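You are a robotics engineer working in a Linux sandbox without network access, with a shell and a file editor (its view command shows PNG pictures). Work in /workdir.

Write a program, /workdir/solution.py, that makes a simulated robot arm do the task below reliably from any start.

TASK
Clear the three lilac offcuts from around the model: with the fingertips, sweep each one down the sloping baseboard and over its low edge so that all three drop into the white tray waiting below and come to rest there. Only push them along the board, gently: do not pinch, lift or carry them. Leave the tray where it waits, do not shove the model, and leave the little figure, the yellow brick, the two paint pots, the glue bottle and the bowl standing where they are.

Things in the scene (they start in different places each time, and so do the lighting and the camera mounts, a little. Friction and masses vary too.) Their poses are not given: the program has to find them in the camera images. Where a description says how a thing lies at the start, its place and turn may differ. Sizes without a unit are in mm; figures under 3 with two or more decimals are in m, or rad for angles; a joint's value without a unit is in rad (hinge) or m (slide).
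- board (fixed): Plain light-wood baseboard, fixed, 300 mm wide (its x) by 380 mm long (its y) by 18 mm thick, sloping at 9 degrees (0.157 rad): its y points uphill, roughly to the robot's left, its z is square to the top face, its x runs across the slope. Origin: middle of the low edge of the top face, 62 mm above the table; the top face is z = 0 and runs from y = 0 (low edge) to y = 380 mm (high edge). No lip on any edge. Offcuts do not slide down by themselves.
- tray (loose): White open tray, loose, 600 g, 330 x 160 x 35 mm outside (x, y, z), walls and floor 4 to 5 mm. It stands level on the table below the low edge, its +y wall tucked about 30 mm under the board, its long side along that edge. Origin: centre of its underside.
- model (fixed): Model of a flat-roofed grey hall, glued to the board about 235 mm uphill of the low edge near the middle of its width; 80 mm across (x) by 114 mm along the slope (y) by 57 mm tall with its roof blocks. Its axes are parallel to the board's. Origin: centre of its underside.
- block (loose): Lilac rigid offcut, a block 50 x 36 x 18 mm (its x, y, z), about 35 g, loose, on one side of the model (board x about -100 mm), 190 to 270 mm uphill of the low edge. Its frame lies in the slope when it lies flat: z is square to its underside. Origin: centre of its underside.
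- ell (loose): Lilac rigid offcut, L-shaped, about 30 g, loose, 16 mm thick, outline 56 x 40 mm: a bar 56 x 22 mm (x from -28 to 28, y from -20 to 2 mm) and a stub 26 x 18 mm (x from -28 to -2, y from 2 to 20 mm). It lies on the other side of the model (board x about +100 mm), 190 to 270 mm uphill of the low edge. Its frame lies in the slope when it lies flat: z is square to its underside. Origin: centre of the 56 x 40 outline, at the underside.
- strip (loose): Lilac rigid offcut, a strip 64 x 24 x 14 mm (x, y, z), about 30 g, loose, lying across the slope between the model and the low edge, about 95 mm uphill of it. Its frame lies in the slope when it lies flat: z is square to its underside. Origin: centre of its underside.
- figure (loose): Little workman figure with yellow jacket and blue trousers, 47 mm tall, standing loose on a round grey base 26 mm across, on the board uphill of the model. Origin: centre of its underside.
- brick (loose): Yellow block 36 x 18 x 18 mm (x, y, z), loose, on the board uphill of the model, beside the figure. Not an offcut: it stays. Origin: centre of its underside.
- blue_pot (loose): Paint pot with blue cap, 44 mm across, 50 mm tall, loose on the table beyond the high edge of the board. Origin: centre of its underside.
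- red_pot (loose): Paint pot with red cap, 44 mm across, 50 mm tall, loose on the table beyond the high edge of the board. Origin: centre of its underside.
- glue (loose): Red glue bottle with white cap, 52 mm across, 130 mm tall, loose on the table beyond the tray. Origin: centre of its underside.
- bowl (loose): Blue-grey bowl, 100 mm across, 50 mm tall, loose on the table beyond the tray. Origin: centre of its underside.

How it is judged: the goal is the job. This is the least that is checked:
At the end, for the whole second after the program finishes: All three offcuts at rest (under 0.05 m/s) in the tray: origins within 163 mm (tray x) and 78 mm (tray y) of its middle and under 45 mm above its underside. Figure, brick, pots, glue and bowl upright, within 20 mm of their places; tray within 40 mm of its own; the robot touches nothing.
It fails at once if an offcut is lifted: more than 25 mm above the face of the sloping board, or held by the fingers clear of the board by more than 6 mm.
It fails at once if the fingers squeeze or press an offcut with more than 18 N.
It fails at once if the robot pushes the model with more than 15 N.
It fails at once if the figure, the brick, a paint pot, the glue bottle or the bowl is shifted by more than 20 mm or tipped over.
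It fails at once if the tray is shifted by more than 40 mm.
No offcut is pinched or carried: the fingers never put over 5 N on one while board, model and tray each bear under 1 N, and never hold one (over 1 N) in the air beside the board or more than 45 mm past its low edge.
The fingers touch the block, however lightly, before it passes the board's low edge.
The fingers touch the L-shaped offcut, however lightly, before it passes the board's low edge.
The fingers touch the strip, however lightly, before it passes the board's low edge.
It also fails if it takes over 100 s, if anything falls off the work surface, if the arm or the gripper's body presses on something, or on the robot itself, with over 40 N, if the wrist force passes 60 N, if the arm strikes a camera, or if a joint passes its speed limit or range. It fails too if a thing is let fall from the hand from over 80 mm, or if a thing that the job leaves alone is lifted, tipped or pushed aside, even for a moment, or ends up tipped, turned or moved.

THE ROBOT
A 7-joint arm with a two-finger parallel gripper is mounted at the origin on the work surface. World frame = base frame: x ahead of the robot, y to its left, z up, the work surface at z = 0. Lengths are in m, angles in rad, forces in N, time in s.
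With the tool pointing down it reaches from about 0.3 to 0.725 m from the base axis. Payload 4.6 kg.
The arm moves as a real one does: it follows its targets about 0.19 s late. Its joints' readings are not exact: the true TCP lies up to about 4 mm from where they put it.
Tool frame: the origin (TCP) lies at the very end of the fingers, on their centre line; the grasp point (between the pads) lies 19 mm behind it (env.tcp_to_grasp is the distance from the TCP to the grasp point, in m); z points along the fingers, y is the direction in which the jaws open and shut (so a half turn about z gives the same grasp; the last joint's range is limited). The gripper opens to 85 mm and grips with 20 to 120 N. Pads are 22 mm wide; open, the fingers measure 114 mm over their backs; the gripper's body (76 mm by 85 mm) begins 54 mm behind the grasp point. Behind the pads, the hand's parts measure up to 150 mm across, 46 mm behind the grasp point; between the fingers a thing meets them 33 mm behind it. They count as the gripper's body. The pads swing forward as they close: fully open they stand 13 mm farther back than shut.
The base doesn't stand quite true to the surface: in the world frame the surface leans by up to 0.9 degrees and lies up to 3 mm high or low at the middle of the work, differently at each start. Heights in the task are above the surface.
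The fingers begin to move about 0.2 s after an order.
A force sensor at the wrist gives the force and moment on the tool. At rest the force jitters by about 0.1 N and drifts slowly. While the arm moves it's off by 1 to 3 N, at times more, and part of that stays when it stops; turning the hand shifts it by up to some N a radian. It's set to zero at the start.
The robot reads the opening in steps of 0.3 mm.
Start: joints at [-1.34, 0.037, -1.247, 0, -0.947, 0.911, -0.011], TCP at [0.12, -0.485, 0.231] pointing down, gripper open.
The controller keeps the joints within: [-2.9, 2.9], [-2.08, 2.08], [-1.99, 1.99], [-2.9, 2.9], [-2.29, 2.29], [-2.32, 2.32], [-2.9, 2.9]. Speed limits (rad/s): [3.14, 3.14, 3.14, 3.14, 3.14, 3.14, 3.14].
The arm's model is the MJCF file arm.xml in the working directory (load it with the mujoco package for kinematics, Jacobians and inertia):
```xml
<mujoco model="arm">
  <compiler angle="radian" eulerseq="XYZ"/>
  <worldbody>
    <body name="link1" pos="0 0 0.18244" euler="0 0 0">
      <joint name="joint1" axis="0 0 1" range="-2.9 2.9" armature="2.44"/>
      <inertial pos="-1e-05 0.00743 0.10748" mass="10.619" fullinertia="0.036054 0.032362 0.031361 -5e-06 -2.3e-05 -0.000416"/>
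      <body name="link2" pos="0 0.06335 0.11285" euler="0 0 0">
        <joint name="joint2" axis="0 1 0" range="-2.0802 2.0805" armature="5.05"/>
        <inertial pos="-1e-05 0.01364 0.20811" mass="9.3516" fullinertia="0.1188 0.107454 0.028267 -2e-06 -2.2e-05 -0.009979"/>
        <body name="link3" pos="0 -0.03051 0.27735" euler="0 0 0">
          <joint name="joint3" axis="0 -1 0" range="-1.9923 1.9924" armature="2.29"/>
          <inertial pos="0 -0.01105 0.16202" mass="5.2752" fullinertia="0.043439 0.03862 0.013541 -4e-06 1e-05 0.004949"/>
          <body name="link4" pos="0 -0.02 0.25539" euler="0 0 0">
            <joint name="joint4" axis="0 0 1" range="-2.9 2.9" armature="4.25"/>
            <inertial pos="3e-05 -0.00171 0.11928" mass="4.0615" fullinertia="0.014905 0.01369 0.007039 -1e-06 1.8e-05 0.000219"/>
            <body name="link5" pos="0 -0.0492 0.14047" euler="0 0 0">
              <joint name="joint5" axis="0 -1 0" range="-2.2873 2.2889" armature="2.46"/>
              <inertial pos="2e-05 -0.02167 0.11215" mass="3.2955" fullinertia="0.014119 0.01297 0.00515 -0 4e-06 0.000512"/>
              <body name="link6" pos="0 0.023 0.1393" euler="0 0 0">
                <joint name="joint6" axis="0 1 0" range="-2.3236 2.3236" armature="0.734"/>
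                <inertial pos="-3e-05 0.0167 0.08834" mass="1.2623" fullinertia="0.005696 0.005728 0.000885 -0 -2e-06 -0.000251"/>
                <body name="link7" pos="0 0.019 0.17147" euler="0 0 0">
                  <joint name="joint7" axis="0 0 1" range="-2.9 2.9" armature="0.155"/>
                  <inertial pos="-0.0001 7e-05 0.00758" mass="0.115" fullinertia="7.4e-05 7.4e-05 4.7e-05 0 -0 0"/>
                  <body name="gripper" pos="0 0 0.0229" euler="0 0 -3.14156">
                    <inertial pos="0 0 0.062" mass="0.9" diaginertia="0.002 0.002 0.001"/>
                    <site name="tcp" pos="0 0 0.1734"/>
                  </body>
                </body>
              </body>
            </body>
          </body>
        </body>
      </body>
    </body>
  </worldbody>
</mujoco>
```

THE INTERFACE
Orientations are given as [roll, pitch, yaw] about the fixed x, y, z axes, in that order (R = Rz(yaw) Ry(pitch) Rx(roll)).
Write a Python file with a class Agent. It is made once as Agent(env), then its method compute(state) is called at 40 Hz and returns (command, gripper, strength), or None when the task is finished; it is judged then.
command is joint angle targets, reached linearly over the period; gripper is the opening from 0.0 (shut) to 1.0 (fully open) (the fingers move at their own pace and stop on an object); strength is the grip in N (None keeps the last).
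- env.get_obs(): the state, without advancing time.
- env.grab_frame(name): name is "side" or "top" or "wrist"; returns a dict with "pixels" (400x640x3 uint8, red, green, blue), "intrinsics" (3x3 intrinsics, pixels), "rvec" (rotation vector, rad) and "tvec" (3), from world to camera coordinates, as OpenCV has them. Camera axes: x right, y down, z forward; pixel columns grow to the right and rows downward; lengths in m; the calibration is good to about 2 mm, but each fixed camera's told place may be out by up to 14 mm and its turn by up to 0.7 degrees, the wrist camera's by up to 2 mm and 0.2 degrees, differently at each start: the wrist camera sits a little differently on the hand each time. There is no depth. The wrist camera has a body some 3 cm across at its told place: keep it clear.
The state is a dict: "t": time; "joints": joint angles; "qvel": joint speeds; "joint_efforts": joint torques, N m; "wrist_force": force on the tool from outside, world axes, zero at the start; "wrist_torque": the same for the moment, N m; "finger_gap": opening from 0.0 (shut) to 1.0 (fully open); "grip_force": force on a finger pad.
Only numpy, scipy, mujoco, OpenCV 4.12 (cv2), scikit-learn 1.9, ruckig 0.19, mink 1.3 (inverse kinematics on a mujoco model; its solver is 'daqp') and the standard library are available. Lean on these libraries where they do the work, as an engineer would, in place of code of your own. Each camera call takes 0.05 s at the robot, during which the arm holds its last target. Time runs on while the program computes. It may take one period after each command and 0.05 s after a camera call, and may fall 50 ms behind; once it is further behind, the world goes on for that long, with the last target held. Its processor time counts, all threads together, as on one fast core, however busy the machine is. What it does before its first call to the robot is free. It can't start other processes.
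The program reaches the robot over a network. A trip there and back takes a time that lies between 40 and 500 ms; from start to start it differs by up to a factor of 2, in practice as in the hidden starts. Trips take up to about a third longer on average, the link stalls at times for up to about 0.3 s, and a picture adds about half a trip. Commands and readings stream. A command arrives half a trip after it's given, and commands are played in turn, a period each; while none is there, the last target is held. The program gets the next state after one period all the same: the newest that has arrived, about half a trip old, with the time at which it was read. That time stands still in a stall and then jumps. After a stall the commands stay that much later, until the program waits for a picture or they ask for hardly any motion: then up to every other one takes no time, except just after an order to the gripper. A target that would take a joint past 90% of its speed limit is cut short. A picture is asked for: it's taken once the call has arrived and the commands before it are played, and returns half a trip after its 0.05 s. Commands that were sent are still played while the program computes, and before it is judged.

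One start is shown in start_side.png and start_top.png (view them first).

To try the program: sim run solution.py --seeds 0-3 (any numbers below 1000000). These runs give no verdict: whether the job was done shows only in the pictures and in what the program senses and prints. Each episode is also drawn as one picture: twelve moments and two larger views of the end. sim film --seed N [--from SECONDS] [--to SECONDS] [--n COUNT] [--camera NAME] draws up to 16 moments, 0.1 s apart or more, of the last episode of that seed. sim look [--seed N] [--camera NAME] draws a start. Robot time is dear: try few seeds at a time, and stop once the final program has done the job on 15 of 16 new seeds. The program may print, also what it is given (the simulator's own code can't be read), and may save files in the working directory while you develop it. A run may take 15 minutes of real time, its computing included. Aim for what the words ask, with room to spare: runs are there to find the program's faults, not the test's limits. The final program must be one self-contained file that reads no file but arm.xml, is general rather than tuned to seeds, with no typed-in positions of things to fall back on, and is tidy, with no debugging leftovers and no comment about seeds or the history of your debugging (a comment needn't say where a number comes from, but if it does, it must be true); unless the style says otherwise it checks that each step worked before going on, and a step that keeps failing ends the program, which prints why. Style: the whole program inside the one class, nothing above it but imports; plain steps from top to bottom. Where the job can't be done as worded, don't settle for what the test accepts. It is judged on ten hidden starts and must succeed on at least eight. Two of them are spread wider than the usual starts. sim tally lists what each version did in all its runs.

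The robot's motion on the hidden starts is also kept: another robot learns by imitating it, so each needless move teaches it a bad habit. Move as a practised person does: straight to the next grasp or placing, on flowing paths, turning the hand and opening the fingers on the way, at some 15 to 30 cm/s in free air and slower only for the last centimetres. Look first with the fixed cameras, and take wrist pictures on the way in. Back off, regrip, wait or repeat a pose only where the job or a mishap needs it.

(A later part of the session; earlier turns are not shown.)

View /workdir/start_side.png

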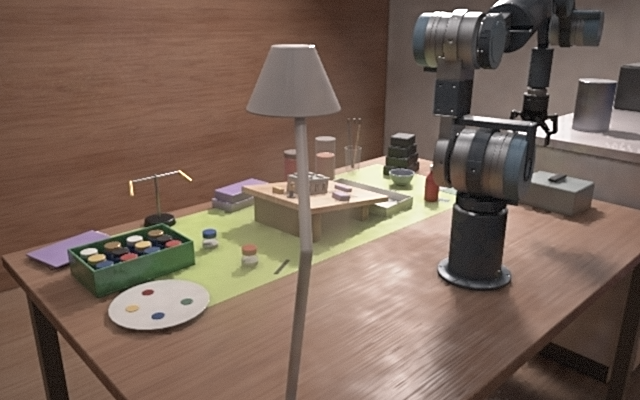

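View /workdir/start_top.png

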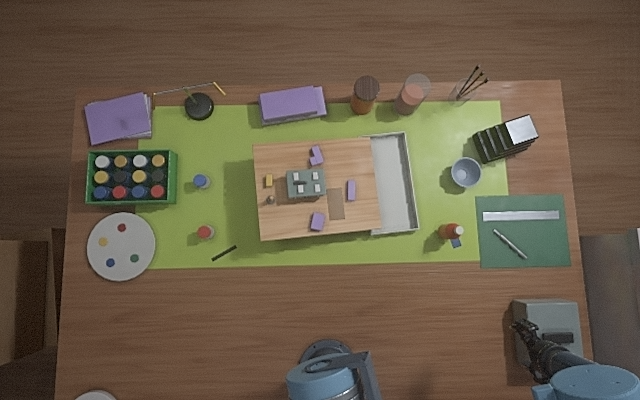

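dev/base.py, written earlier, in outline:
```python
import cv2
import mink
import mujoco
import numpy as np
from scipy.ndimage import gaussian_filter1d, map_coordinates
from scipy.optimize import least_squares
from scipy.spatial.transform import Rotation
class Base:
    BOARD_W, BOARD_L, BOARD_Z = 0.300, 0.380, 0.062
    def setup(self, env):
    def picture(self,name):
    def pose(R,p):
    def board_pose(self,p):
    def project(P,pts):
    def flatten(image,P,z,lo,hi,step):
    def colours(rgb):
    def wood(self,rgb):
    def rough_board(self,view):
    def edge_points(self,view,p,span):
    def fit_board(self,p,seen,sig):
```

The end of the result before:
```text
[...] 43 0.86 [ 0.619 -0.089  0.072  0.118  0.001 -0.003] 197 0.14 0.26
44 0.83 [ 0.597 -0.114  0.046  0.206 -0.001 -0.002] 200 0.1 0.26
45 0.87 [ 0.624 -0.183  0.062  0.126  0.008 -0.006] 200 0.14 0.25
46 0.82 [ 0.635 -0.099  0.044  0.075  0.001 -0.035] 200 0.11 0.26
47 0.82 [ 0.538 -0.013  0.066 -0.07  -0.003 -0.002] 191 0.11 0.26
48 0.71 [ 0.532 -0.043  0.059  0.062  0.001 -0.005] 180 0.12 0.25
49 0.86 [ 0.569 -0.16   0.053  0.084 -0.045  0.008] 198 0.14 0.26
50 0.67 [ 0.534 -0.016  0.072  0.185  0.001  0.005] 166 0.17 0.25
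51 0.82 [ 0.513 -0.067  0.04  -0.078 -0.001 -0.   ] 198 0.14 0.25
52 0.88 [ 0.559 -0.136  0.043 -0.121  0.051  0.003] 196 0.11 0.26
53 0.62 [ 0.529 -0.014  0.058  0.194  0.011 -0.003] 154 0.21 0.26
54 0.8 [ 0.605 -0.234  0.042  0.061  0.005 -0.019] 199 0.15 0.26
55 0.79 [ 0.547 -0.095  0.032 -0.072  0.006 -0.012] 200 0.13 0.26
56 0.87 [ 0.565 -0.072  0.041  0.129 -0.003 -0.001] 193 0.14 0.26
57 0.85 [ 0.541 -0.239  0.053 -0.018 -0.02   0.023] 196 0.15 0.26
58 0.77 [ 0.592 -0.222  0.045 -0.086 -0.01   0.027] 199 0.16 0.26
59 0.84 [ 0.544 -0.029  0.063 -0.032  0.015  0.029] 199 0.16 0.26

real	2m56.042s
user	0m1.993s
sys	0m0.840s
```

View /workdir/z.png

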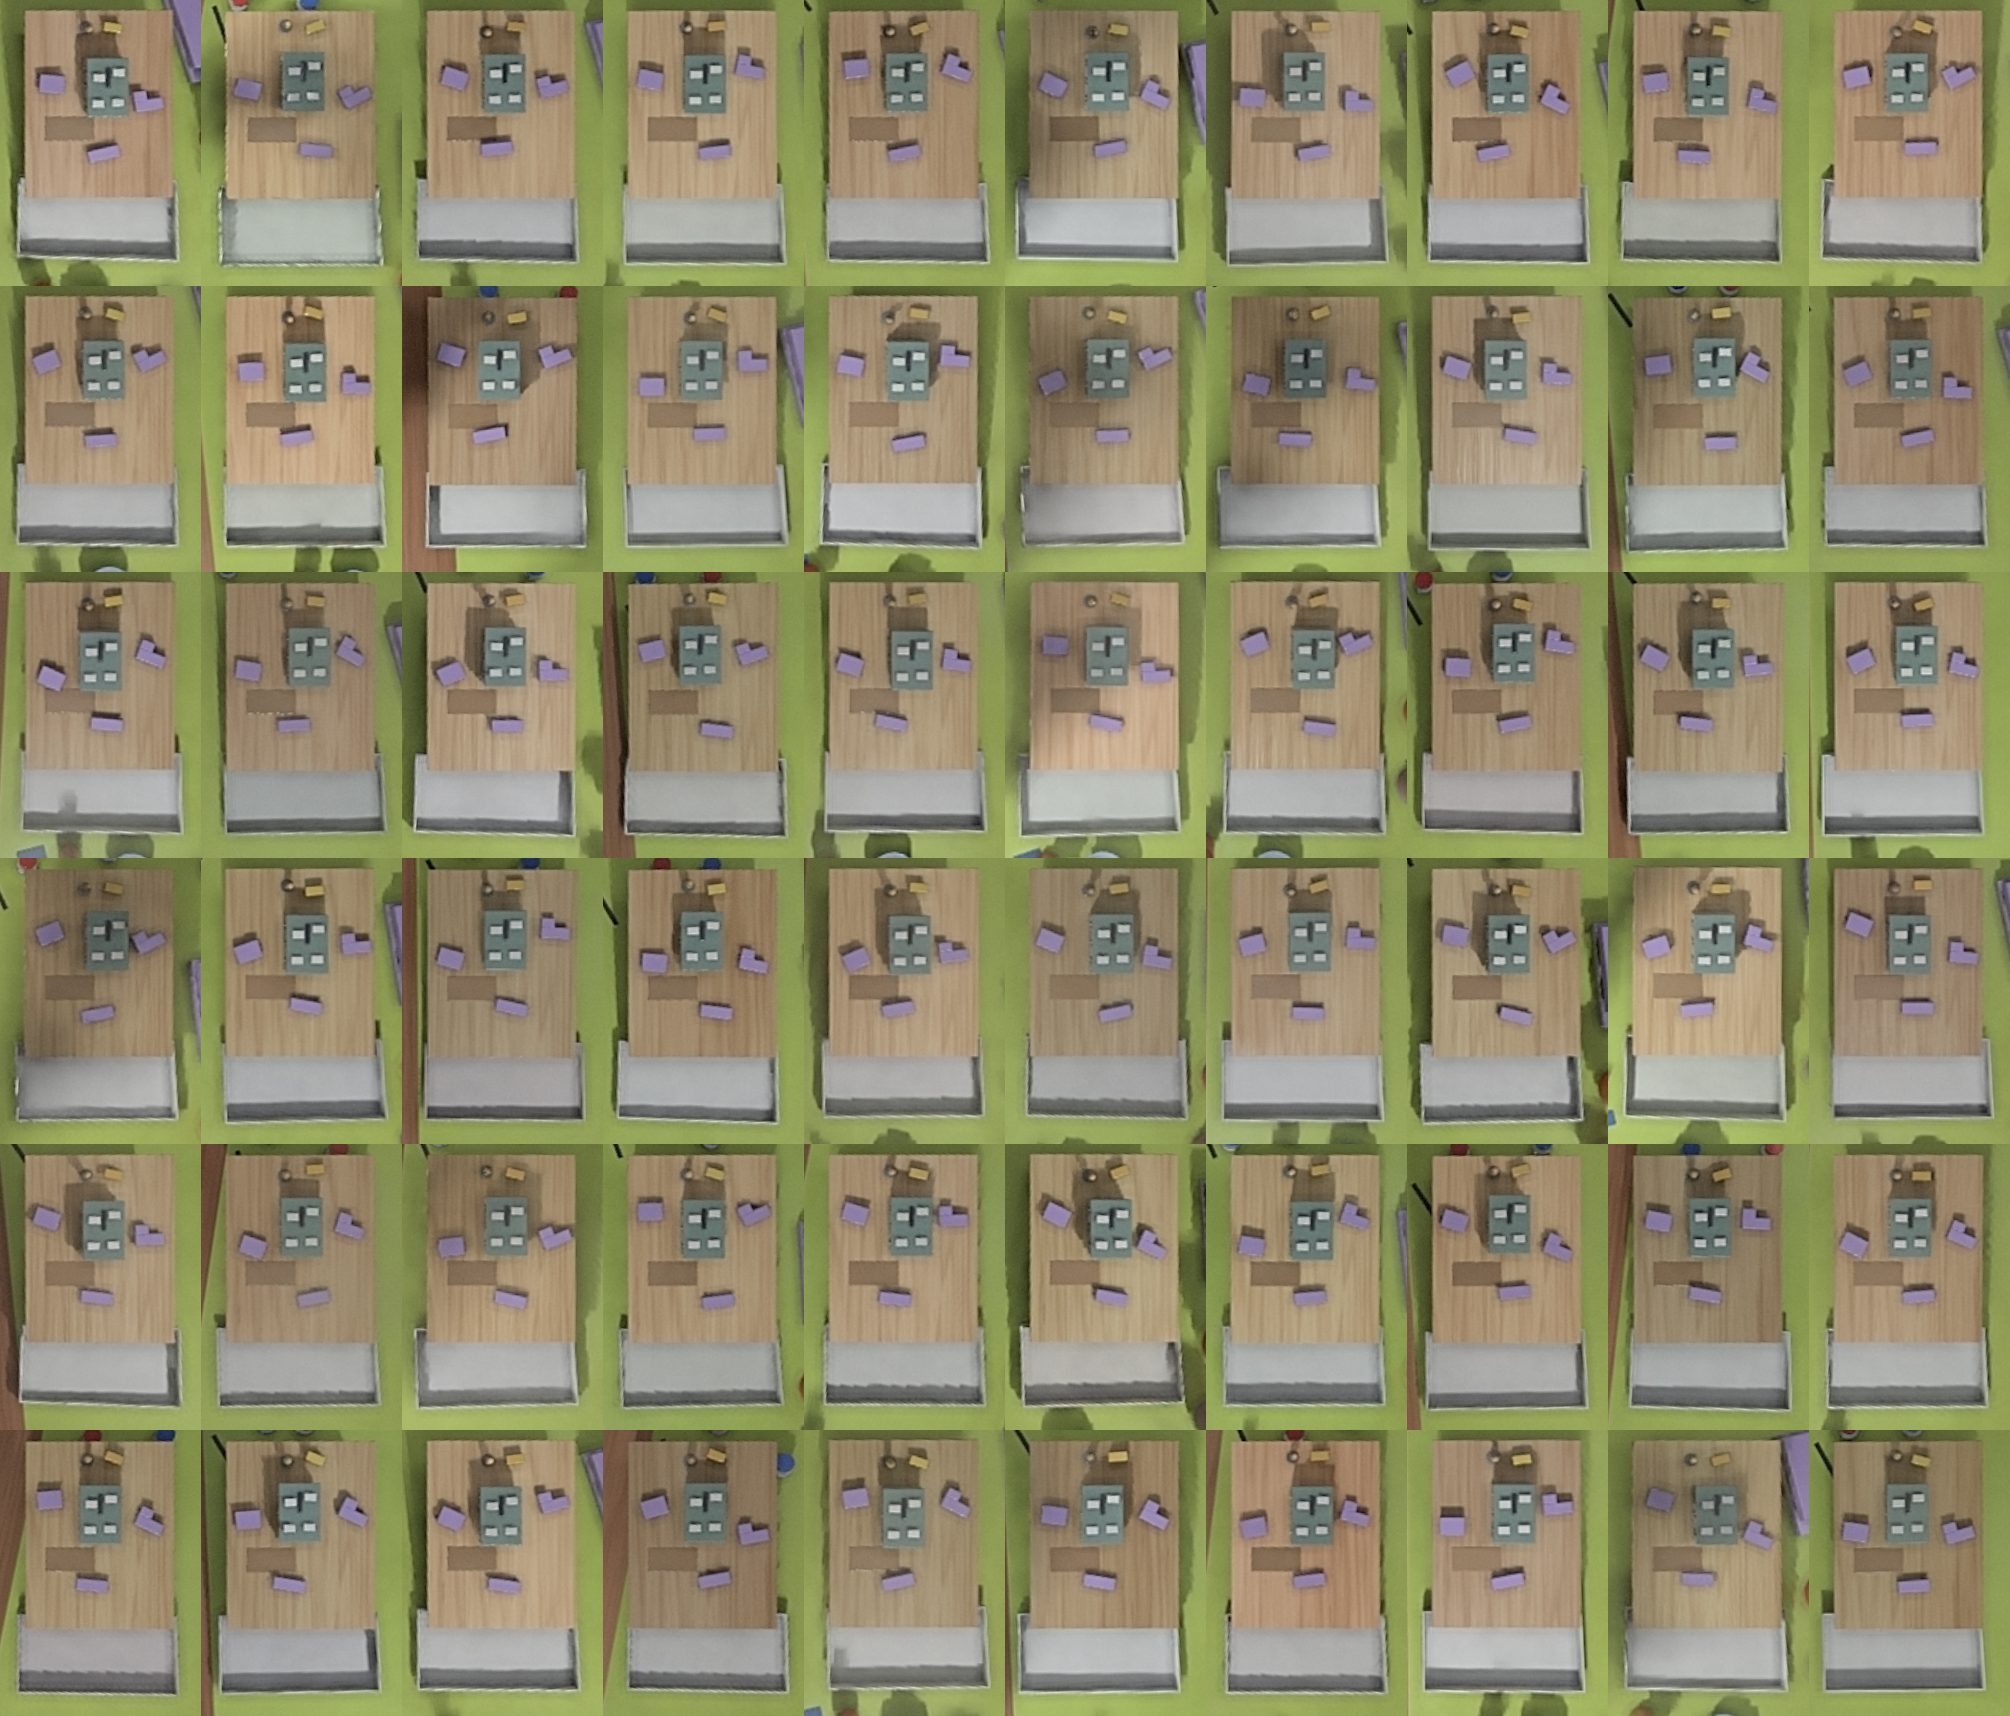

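```bash
cd /workdir; cat > dev/probe_tail.py <<'E'

import pickle,time
class Agent(Base):
    def __init__(self,env):
        self.setup(env); self.steps=self.run(); self.log=[]; self.pics=[]; self.tag=str(int(time.time()))
        np.set_printoptions(precision=4,suppress=True,linewidth=160)
    def compute(self,state):
        self.state=state
        q=next(self.steps,None)
        if q is None:
            pickle.dump((self.log,self.pics),open(f'dev/probe_{self.tag}.pkl','wb')); return None
        self.log.append((dict(state),q.copy()))
        return q,self.opening,20
    def tcp(self):
        return self.arm.get_transform_frame_to_world('tcp','site').as_matrix()
    def ik(self,T):
        self.reach.set_target(mink.SE3.from_matrix(T))
        for _ in range(2):
            self.arm.integrate_inplace(mink.solve_ik(self.arm,[self.reach,self.posture],self.DT,'daqp',damping=1e-4,limits=self.limits),self.DT)
        return self.arm.q
    def hand(self,x,y,z):
        return self.B@self.pose([[0,-1,0],[-1,0,0],[0,0,-1]],[x,y,z])
    def go(self,T,v=0.2):
        A=self.tcp(); n=int((np.linalg.norm(T[:3,3]-A[:3,3])/v*1.3+0.5)/self.DT)
        rv=Rotation.from_matrix(T[:3,:3]@A[:3,:3].T).as_rotvec()
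        for u in np.linspace(0,1,n)[1:]:
            s=u**3*(10-15*u+6*u*u)
            yield self.ik(self.pose(Rotation.from_rotvec(s*rv).as_matrix()@A[:3,:3],A[:3,3]+s*(T[:3,3]-A[:3,3])))
    def pic(self,n,label):
        v=self.picture(n); self.pics.append((label,v,self.env.get_obs(),self.arm.q)); return v
    def wait(self,n):
        for _ in range(n): yield self.arm.q
    def touch(self,x,y):
        yield from self.go(self.hand(x,y,0.012)); yield from self.wait(20)
        f0=np.mean([l[0]['wrist_force'] for l in self.log[-4:]],0); z=0.012
        while z>-0.012 and (self.state['wrist_force']-f0)[2]<3.5:
            z-=0.004*self.DT; yield self.ik(self.hand(x,y,z))
        c=mink.Configuration(self.arm.model,np.array(self.state['joints']))
        p=np.linalg.inv(self.B)@c.get_transform_frame_to_world('tcp','site').as_matrix()
        print('touch',x,y,'cmd',round(z,4),'meas',p[:3,3],self.state['wrist_force']-f0,self.state['t'])
        yield from self.go(self.hand(x,y,0.085))
    def run(self):
        v=self.pic('top','top0'); self.pic('side','side0')
        _,p=self.rough_board(v)
        for span in (6,3):
            p,r=self.fit_board(p,[(v['P'],self.edge_points(v,p,span))],np.array([.001,.002,.002]))
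        print('top',p); self.B=self.board_pose(p); self.opening=0.0
        yield from self.go(self.hand(0,0.11,0.17))
        v=self.pic('wrist','survey_now'); yield from self.wait(20); v=self.pic('wrist','survey')
        for span in (30,8,3):
            p,r=self.fit_board(p,[(v['P'],self.edge_points(v,p,span))],np.array([.004,.008,.008]))
            print('wrist',p,len(r),np.median(abs(r)))
        self.B=self.board_pose(p)
        if len(r)<30 or abs(p[2]-0.062)>0.012: return
        yield from self.go(self.hand(0,0.14,0.085)); self.pic('wrist','strip')
        yield from self.go(self.hand(-0.08,0.04,0.085))
        yield from self.touch(-0.08,0.04)
        yield from self.go(self.hand(-0.08,0.01,0.02)); self.pic('wrist','end'); self.pic('top','top_end')
        yield from self.go(self.hand(-0.08,0.04,0.085))
        yield from self.go(self.hand(-0.11,0.29,0.085)); self.pic('wrist','block'); self.pic('top','top_block')
        yield from self.go(self.hand(-0.115,0.33,0.085))
        yield from self.touch(-0.115,0.33)
        self.opening=0.2
        yield from self.go(self.hand(0.11,0.29,0.085)); self.pic('wrist','ell'); self.pic('top','top_ell'); self.pic('side','side_ell')
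        yield from self.go(self.hand(0.115,0.33,0.085))
        yield from self.touch(0.115,0.33)
        yield from self.go(self.hand(0.1,0.04,0.085)); self.pic('wrist','low')
        yield from self.touch(0.1,0.04)
E
cat dev/base.py dev/probe_tail.py > dev/probe.py; sim run dev/probe.py --seeds 0; ls dev/*.pkl
cat > dev/show.py <<'E'
import pickle,sys,cv2,numpy as np
log,pics=pickle.load(open(sys.argv[1],'rb'))
ims=[cv2.putText(v['rgb'][...,::-1].copy(),l,(5,20),0,.7,(0,0,255),2) for l,v,*_ in pics]
while len(ims)%3: ims.append(ims[0]*0)
cv2.imwrite('z.png',cv2.vconcat([cv2.hconcat(ims[i:i+3]) for i in range(0,len(ims),3)]))
E
python dev/show.py $(ls dev/probe_*.pkl|tail -1)
```

View /workdir/z.png

```text
seed 0: ran (45.73 s, 0.18 s of it while the program computed)
  peaks (forces smoothed over 0.04 s; joint_speed as a share of its limit): {'wrist_N': 35.09, 'joint_speed': 0.34}
  printed:
    top [ 0.593  -0.2203  0.0641 -0.128   0.0002 -0.    ]
    wrist [ 0.587  -0.2223  0.0644 -0.1128  0.0086  0.0028] 127 0.2035940159099382
    wrist [ 0.5871 -0.2224  0.0643 -0.1125  0.0085  0.0024] 128 0.16934665979876556
    wrist [ 0.5871 -0.2224  0.0643 -0.1125  0.0083  0.0019] 128 0.1663486050077725
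    touch -0.08 0.04 cmd -0.0009 meas [-0.08    0.04    0.0007] [-1.3832  0.0119  6.1767] 13.5333
    touch -0.115 0.33 cmd -0.0016 meas [-0.115   0.33    0.0007] [-0.7427 -0.977   5.3264] 25.4083
    touch 0.115 0.33 cmd -0.0006 meas [0.115  0.33   0.0016] [-1.0428 -0.3535  4.5043] 34.8583
    touch 0.1 0.04 cmd 0.0 meas [0.1    0.04   0.0016] [-0.3102 -0.7004  5.0976] 43.1333
seed 0 drawn, picture: /workdir/pics/film_2_0.png
1 run
dev/probe_1799217532.pkl
```

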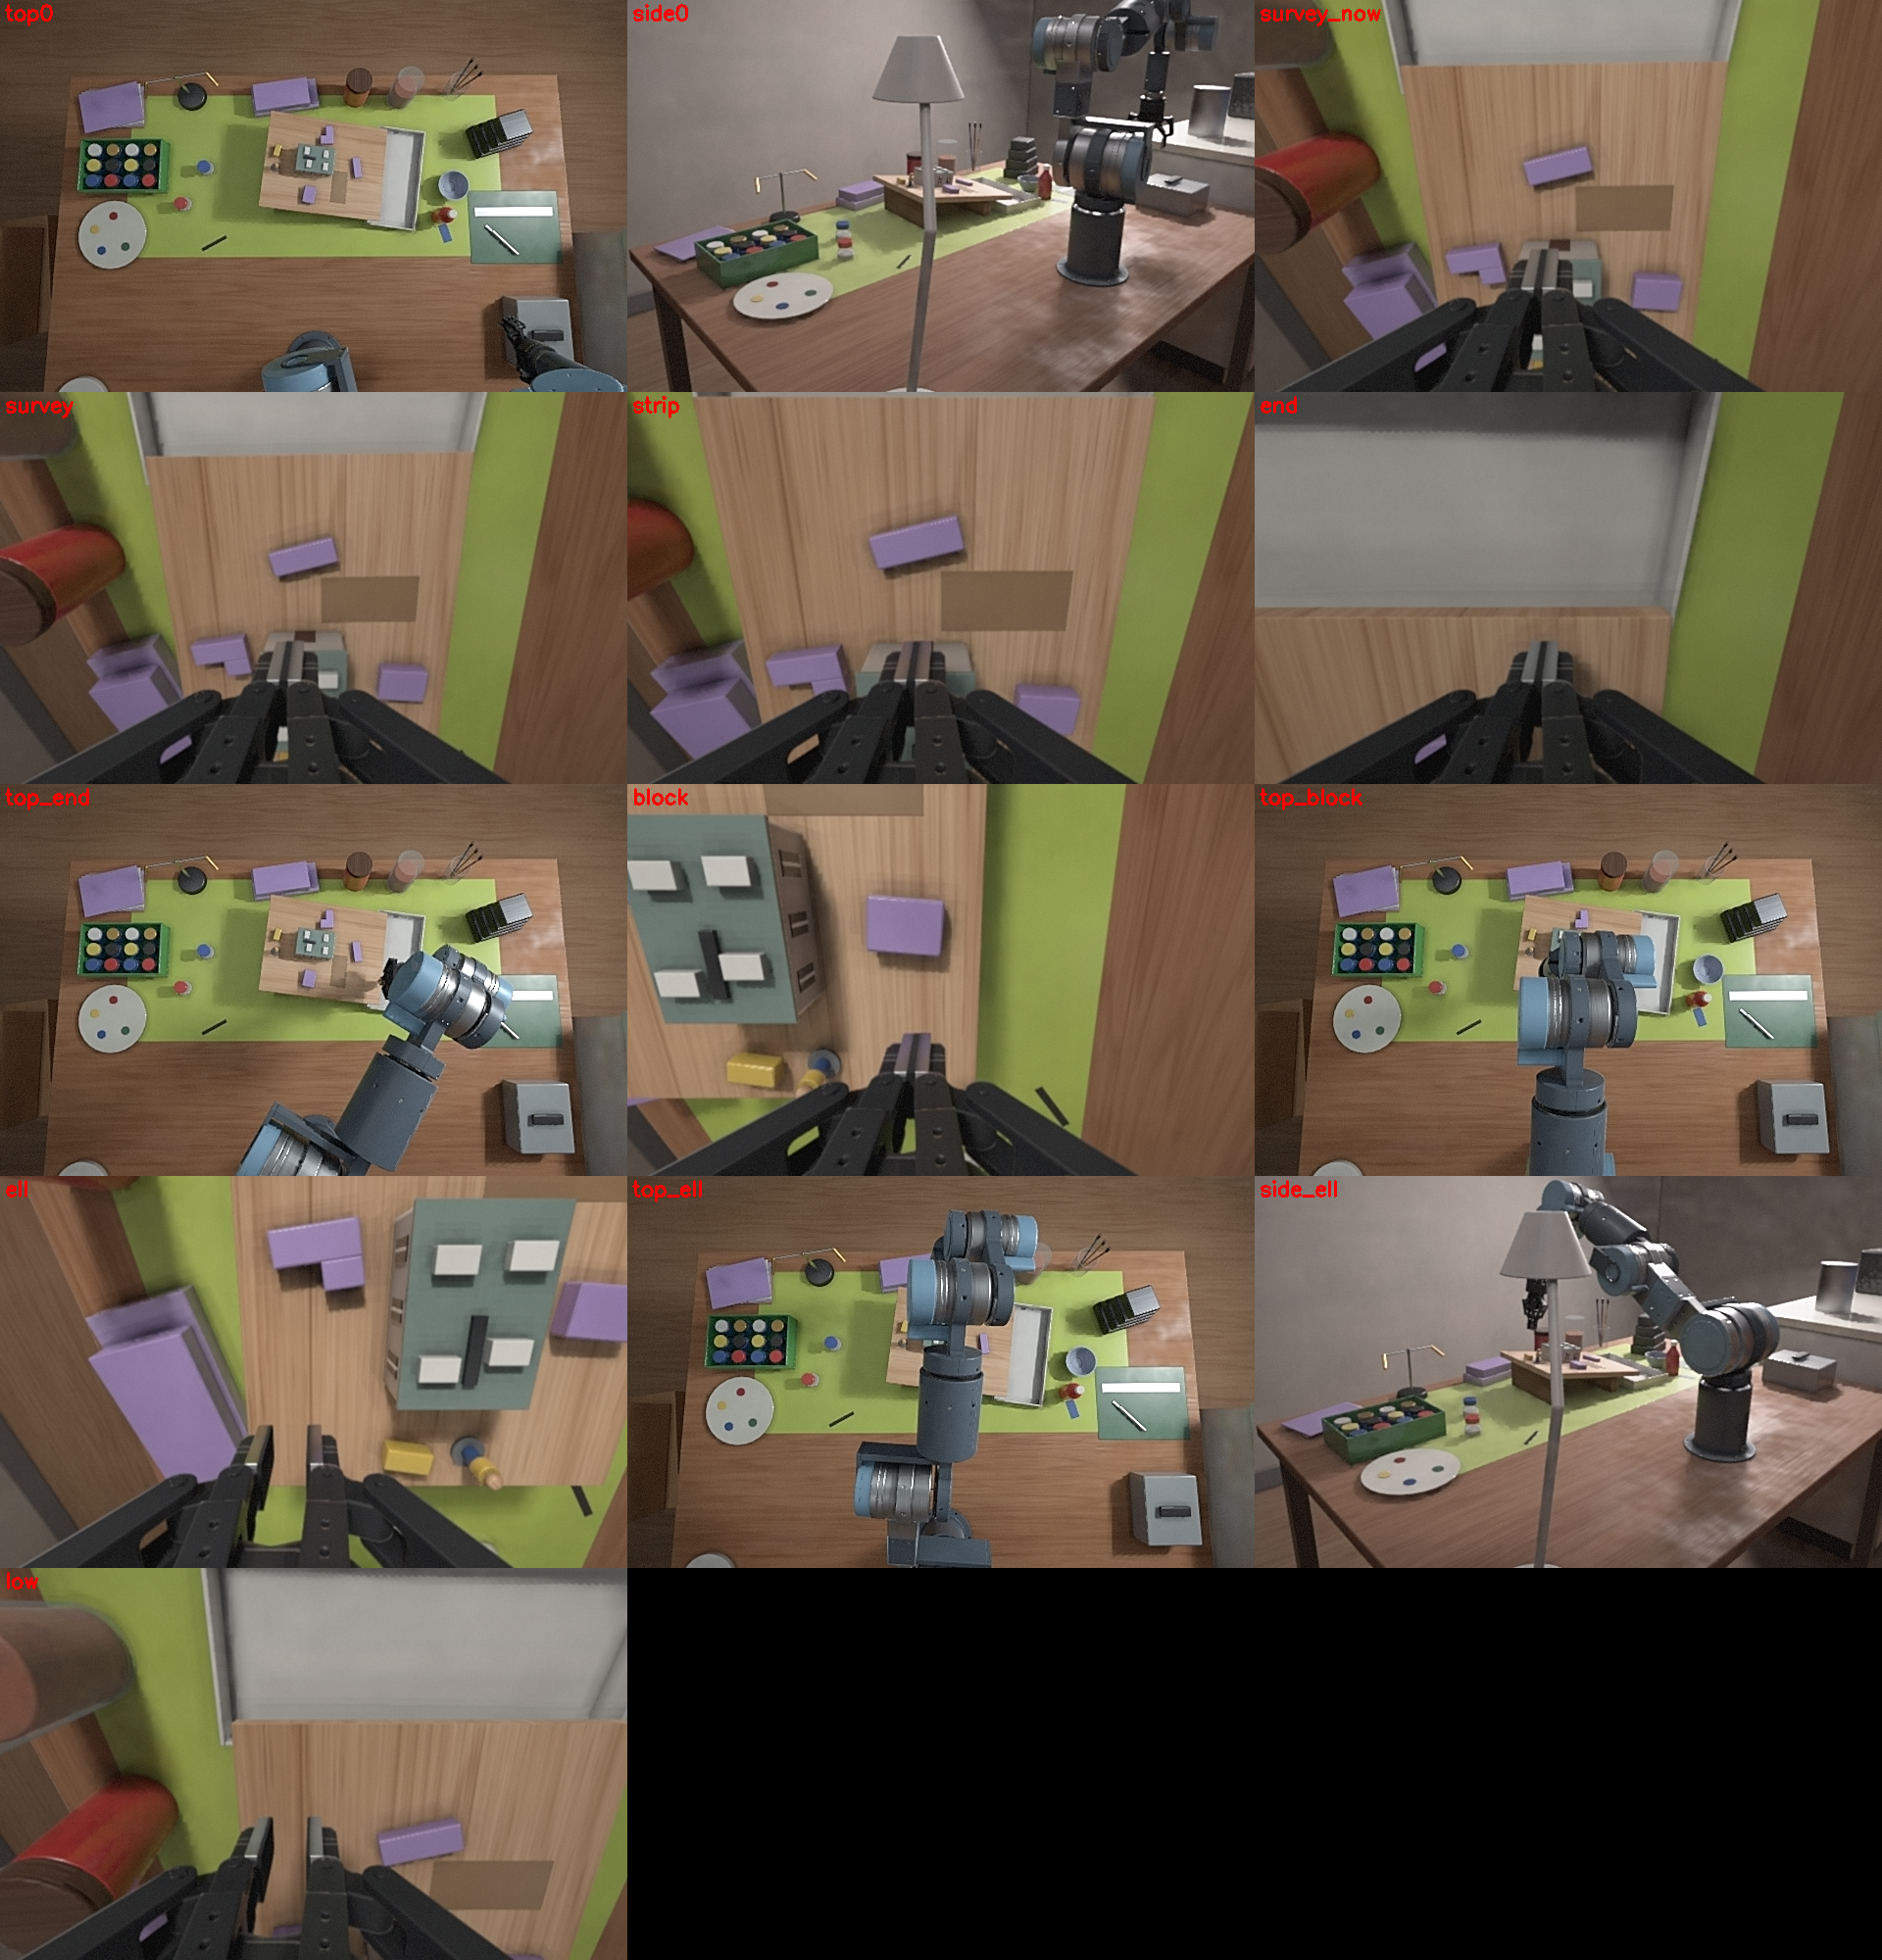

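```bash
cd /workdir; cat > dev/t2.py <<'E'
import sys,glob,pickle; sys.path.insert(0,'dev')
from base import *
np.set_printoptions(precision=4,suppress=True,linewidth=160)
log,pics=pickle.load(open(sorted(glob.glob('dev/probe_*.pkl'))[0],'rb'))
b=Base(); m=mujoco.MjModel.from_xml_path('arm.xml'); c=mink.Configuration(m)
def fk(q): c.update(np.array(q)); return c.get_transform_frame_to_world('tcp','site').as_matrix()
p0=np.array([0.5871,-0.2224,0.0643,-0.1125,0.0083,0.0019]); seen=[]
V={}
for l,v,o,q in pics:
    V[l]=v
    if l[:3] in('top','sid'): continue
    f=v['raw']; C=np.linalg.inv(b.pose(cv2.Rodrigues(np.array(f['rvec']))[0],f['tvec']))
    print(l,o['t'],o['finger_gap'],(np.linalg.inv(fk(o['joints']))@C)[:3,3],(np.linalg.inv(fk(q))@C)[:3,3],q)
    e=b.edge_points(v,p0,4); p,r=b.fit_board(p0,[(v['P'],e)],np.array([.004,.008,.008])); print('    ',p,len(e),np.median(abs(r)))
    if l!='end': seen.append((v['P'],e))
p,r=b.fit_board(p0,seen,np.array([.004,.008,.008])); print(p,np.median(abs(r)))
B=b.board_pose(p);B0=b.board_pose(p0)
for x,y,z in[(-.08,.04,.0007),(-.115,.33,.0007),(.115,.33,.0016),(.1,.04,.0016)]: print(np.linalg.inv(B)@B0@[x,y,z,1])
for i in range(0,170,6):
    s,q=log[i]; print(round(s['t'],2),fk(q)[:3,3],fk(s['joints'])[:3,3],s['wrist_force'],round(s['finger_gap'],2))
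rows=[]
for z in (0.036,0.040,0.044,0.048):
    rows.append(cv2.vconcat([b.flatten(V[k]['rgb'],V[k]['P']@B,z,(-.08,.15),(.08,.31),.0004)[::-1,:,::-1] for k in('block','ell','top0')]))
cv2.imwrite('z.png',cv2.hconcat(rows))
cv2.imwrite('z2.png',cv2.resize(cv2.vconcat([V['low']['rgb'][230:,120:480,::-1],V['end']['rgb'][230:,120:480,::-1]]),None,fx=4,fy=4,interpolation=cv2.INTER_CUBIC)*np.uint8(1))
a=cv2.imread('z2.png'); cv2.imwrite('z2.png',(255*(a/255)**0.5).astype(np.uint8))
E
python dev/t2.py
```

View /workdir/z.png

View /workdir/z2.png

View /workdir/pics/film_2_0.png

```text
survey_now 5.4 0.0 [ 0.0801  0.012  -0.1428] [ 0.0804  0.0121 -0.1429] [-0.3559  0.5262 -0.6638  0.1671 -0.908   1.0742  1.4074]
     [ 0.587  -0.2224  0.0646 -0.1127  0.0063  0.0026] 128 0.14590864413217397
survey 6.1917 0.0 [ 0.0795  0.0116 -0.1427] [ 0.0795  0.0116 -0.1427] [-0.3559  0.5262 -0.6638  0.1671 -0.908   1.0742  1.4074]
     [ 0.5871 -0.2224  0.0644 -0.1126  0.0075  0.0023] 128 0.196235168912752
strip 7.575 0.0 [ 0.0806  0.0112 -0.1468] [ 0.0809  0.0112 -0.1483] [-0.3003  0.4621 -0.9013  0.1662 -0.924   0.8848  1.4199]
     [ 0.5851 -0.2396  0.062  -0.1133  0.0084 -0.0003] 73 0.14074638952333185
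end 15.8 0.0 [ 0.0778  0.0115 -0.1464] [ 0.077   0.0113 -0.1483] [-0.5278  0.3285 -1.2366  0.1501 -0.9348  0.7105  1.1617]
     [ 0.5644 -0.616   0.062  -0.1098  0.     -0.    ] 8 0.054246871815564646
block 19.5667 0.0 [ 0.0825  0.0113 -0.1424] [ 0.0831  0.0114 -0.1422] [-0.0485  0.0419 -1.3259  0.1679 -0.9411  0.8222  1.668 ]
     [ 0.5874 -0.2163  0.062  -0.1136 -0.0002 -0.0009] 53 0.08041406767295531
ell 28.9167 0.19964871194379388 [ 0.0794  0.0132 -0.1423] [ 0.0794  0.0132 -0.1422] [-0.067   0.9901 -0.1564  0.1802 -0.8111  1.1732  1.6899]
     [ 0.586  -0.2228  0.0662 -0.1166  0.0038 -0.0036] 70 0.12327415844755875
low 38.6917 0.19964871194379388 [ 0.0778  0.0116 -0.1426] [ 0.0769  0.0114 -0.1426] [-0.4056  1.044  -0.1574  0.1717 -0.8203  1.1651  1.3436]
     [ 0.586  -0.2244  0.0645 -0.1118  0.0023  0.0009] 84 0.12461219838020654
[ 0.5869 -0.2225  0.0646 -0.1141  0.0087  0.0008] 0.34794350709055344
[-0.0799  0.04    0.0004  1.    ]
[-0.1153  0.3299  0.0003  1.    ]
[0.1147 0.3302 0.0009 1.    ]
[0.1001 0.0402 0.0011 1.    ]
0.0 [ 0.1197 -0.4853  0.2311] [ 0.1197 -0.4853  0.2311] [0. 0. 0.] 1.0
0.87 [ 0.12   -0.4851  0.2311] [ 0.1197 -0.4854  0.2312] [-0.0147 -0.0852 -0.1181] 1.0
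1.03 [ 0.1215 -0.484   0.2312] [ 0.1197 -0.4854  0.2312] [ 0.0246 -0.0512  0.0345] 1.0
1.18 [ 0.1251 -0.4815  0.2313] [ 0.1197 -0.4854  0.2312] [ 0.0371 -0.2457 -0.1157] 0.92
1.31 [ 0.1313 -0.477   0.2315] [ 0.1203 -0.4852  0.2313] [-0.5342  0.0298  0.0481] 0.7
1.46 [ 0.1406 -0.4704  0.2319] [ 0.1226 -0.484   0.2316] [-0.1201 -0.1309 -0.3953] 0.44
1.61 [ 0.1532 -0.4614  0.2324] [ 0.1267 -0.4806  0.2316] [-0.1844  0.6608  0.153 ] 0.16
1.79 [ 0.1691 -0.45    0.233 ] [ 0.1357 -0.474   0.2318] [-0.5706  0.4009 -0.3583] 0.0
1.91 [ 0.1882 -0.4363  0.2337] [ 0.1424 -0.4692  0.232 ] [-0.0073 -0.4478 -0.0838] 0.0
2.09 [ 0.2105 -0.4203  0.2345] [ 0.1575 -0.4584  0.2325] [-0.2941  0.0701 -0.2476] 0.0
2.24 [ 0.2354 -0.4025  0.2354] [ 0.1741 -0.4467  0.2332] [ 0.0018 -0.6208  0.1515] 0.0
2.38 [ 0.2628 -0.3829  0.2365] [ 0.1928 -0.4334  0.2339] [-0.8456 -0.6079 -0.7354] 0.0
2.52 [ 0.292  -0.362   0.2376] [ 0.2141 -0.4182  0.2347] [-1.3623 -0.4233 -0.0241] 0.0
2.67 [ 0.3225 -0.3401  0.2387] [ 0.2391 -0.4001  0.2356] [ 0.1571  0.2543 -0.471 ] 0.0
2.83 [ 0.3537 -0.3177  0.2399] [ 0.2676 -0.3786  0.2362] [ 0.1041  0.876  -0.1668] 0.0
2.98 [ 0.3851 -0.2952  0.2411] [ 0.2968 -0.3578  0.2373] [-0.1519 -1.1791  0.4359] 0.0
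3.13 [ 0.4161 -0.2731  0.2422] [ 0.3273 -0.336   0.2385] [-0.2791 -0.0337 -0.0317] 0.0
3.26 [ 0.446  -0.2517  0.2433] [ 0.3532 -0.3175  0.2395] [0.7631 0.1854 0.2012] 0.0
3.43 [ 0.4744 -0.2314  0.2444] [ 0.3895 -0.2915  0.2409] [-0.2365  0.1515  1.1532] 0.0
3.58 [ 0.5006 -0.2126  0.2454] [ 0.4184 -0.2708  0.2421] [ 0.446  -0.5975 -0.2455] 0.0
3.74 [ 0.5242 -0.1957  0.2463] [ 0.4512 -0.2472  0.2433] [-0.2002 -0.5992 -0.1793] 0.0
3.88 [ 0.5449 -0.1808  0.247 ] [ 0.4774 -0.2283  0.2443] [ 1.0282 -0.1832 -0.1573] 0.0
4.03 [ 0.5625 -0.1682  0.2477] [ 0.503  -0.2098  0.2453] [-0.5866  0.2709  0.744 ] 0.0
4.19 [ 0.5767 -0.1581  0.2482] [ 0.5273 -0.1923  0.2462] [ 0.9323 -1.0687  0.2214] 0.0
4.34 [ 0.5876 -0.1503  0.2486] [ 0.5473 -0.1779  0.2469] [-0.3018 -0.4767 -0.655 ] 0.0
4.48 [ 0.5953 -0.1447  0.2489] [ 0.5632 -0.1664  0.2475] [ 0.0804  0.5733 -0.4161] 0.0
4.64 [ 0.6002 -0.1413  0.2491] [ 0.5775 -0.1561  0.248 ] [ 0.8667  0.018  -0.219 ] 0.0
4.76 [ 0.6026 -0.1395  0.2492] [ 0.5862 -0.1504  0.2485] [ 0.1085 -0.5511  0.0749] 0.0
4.93 [ 0.6034 -0.1389  0.2492] [ 0.5953 -0.1444  0.2489] [0.6733 0.6363 0.1298] 0.0
```

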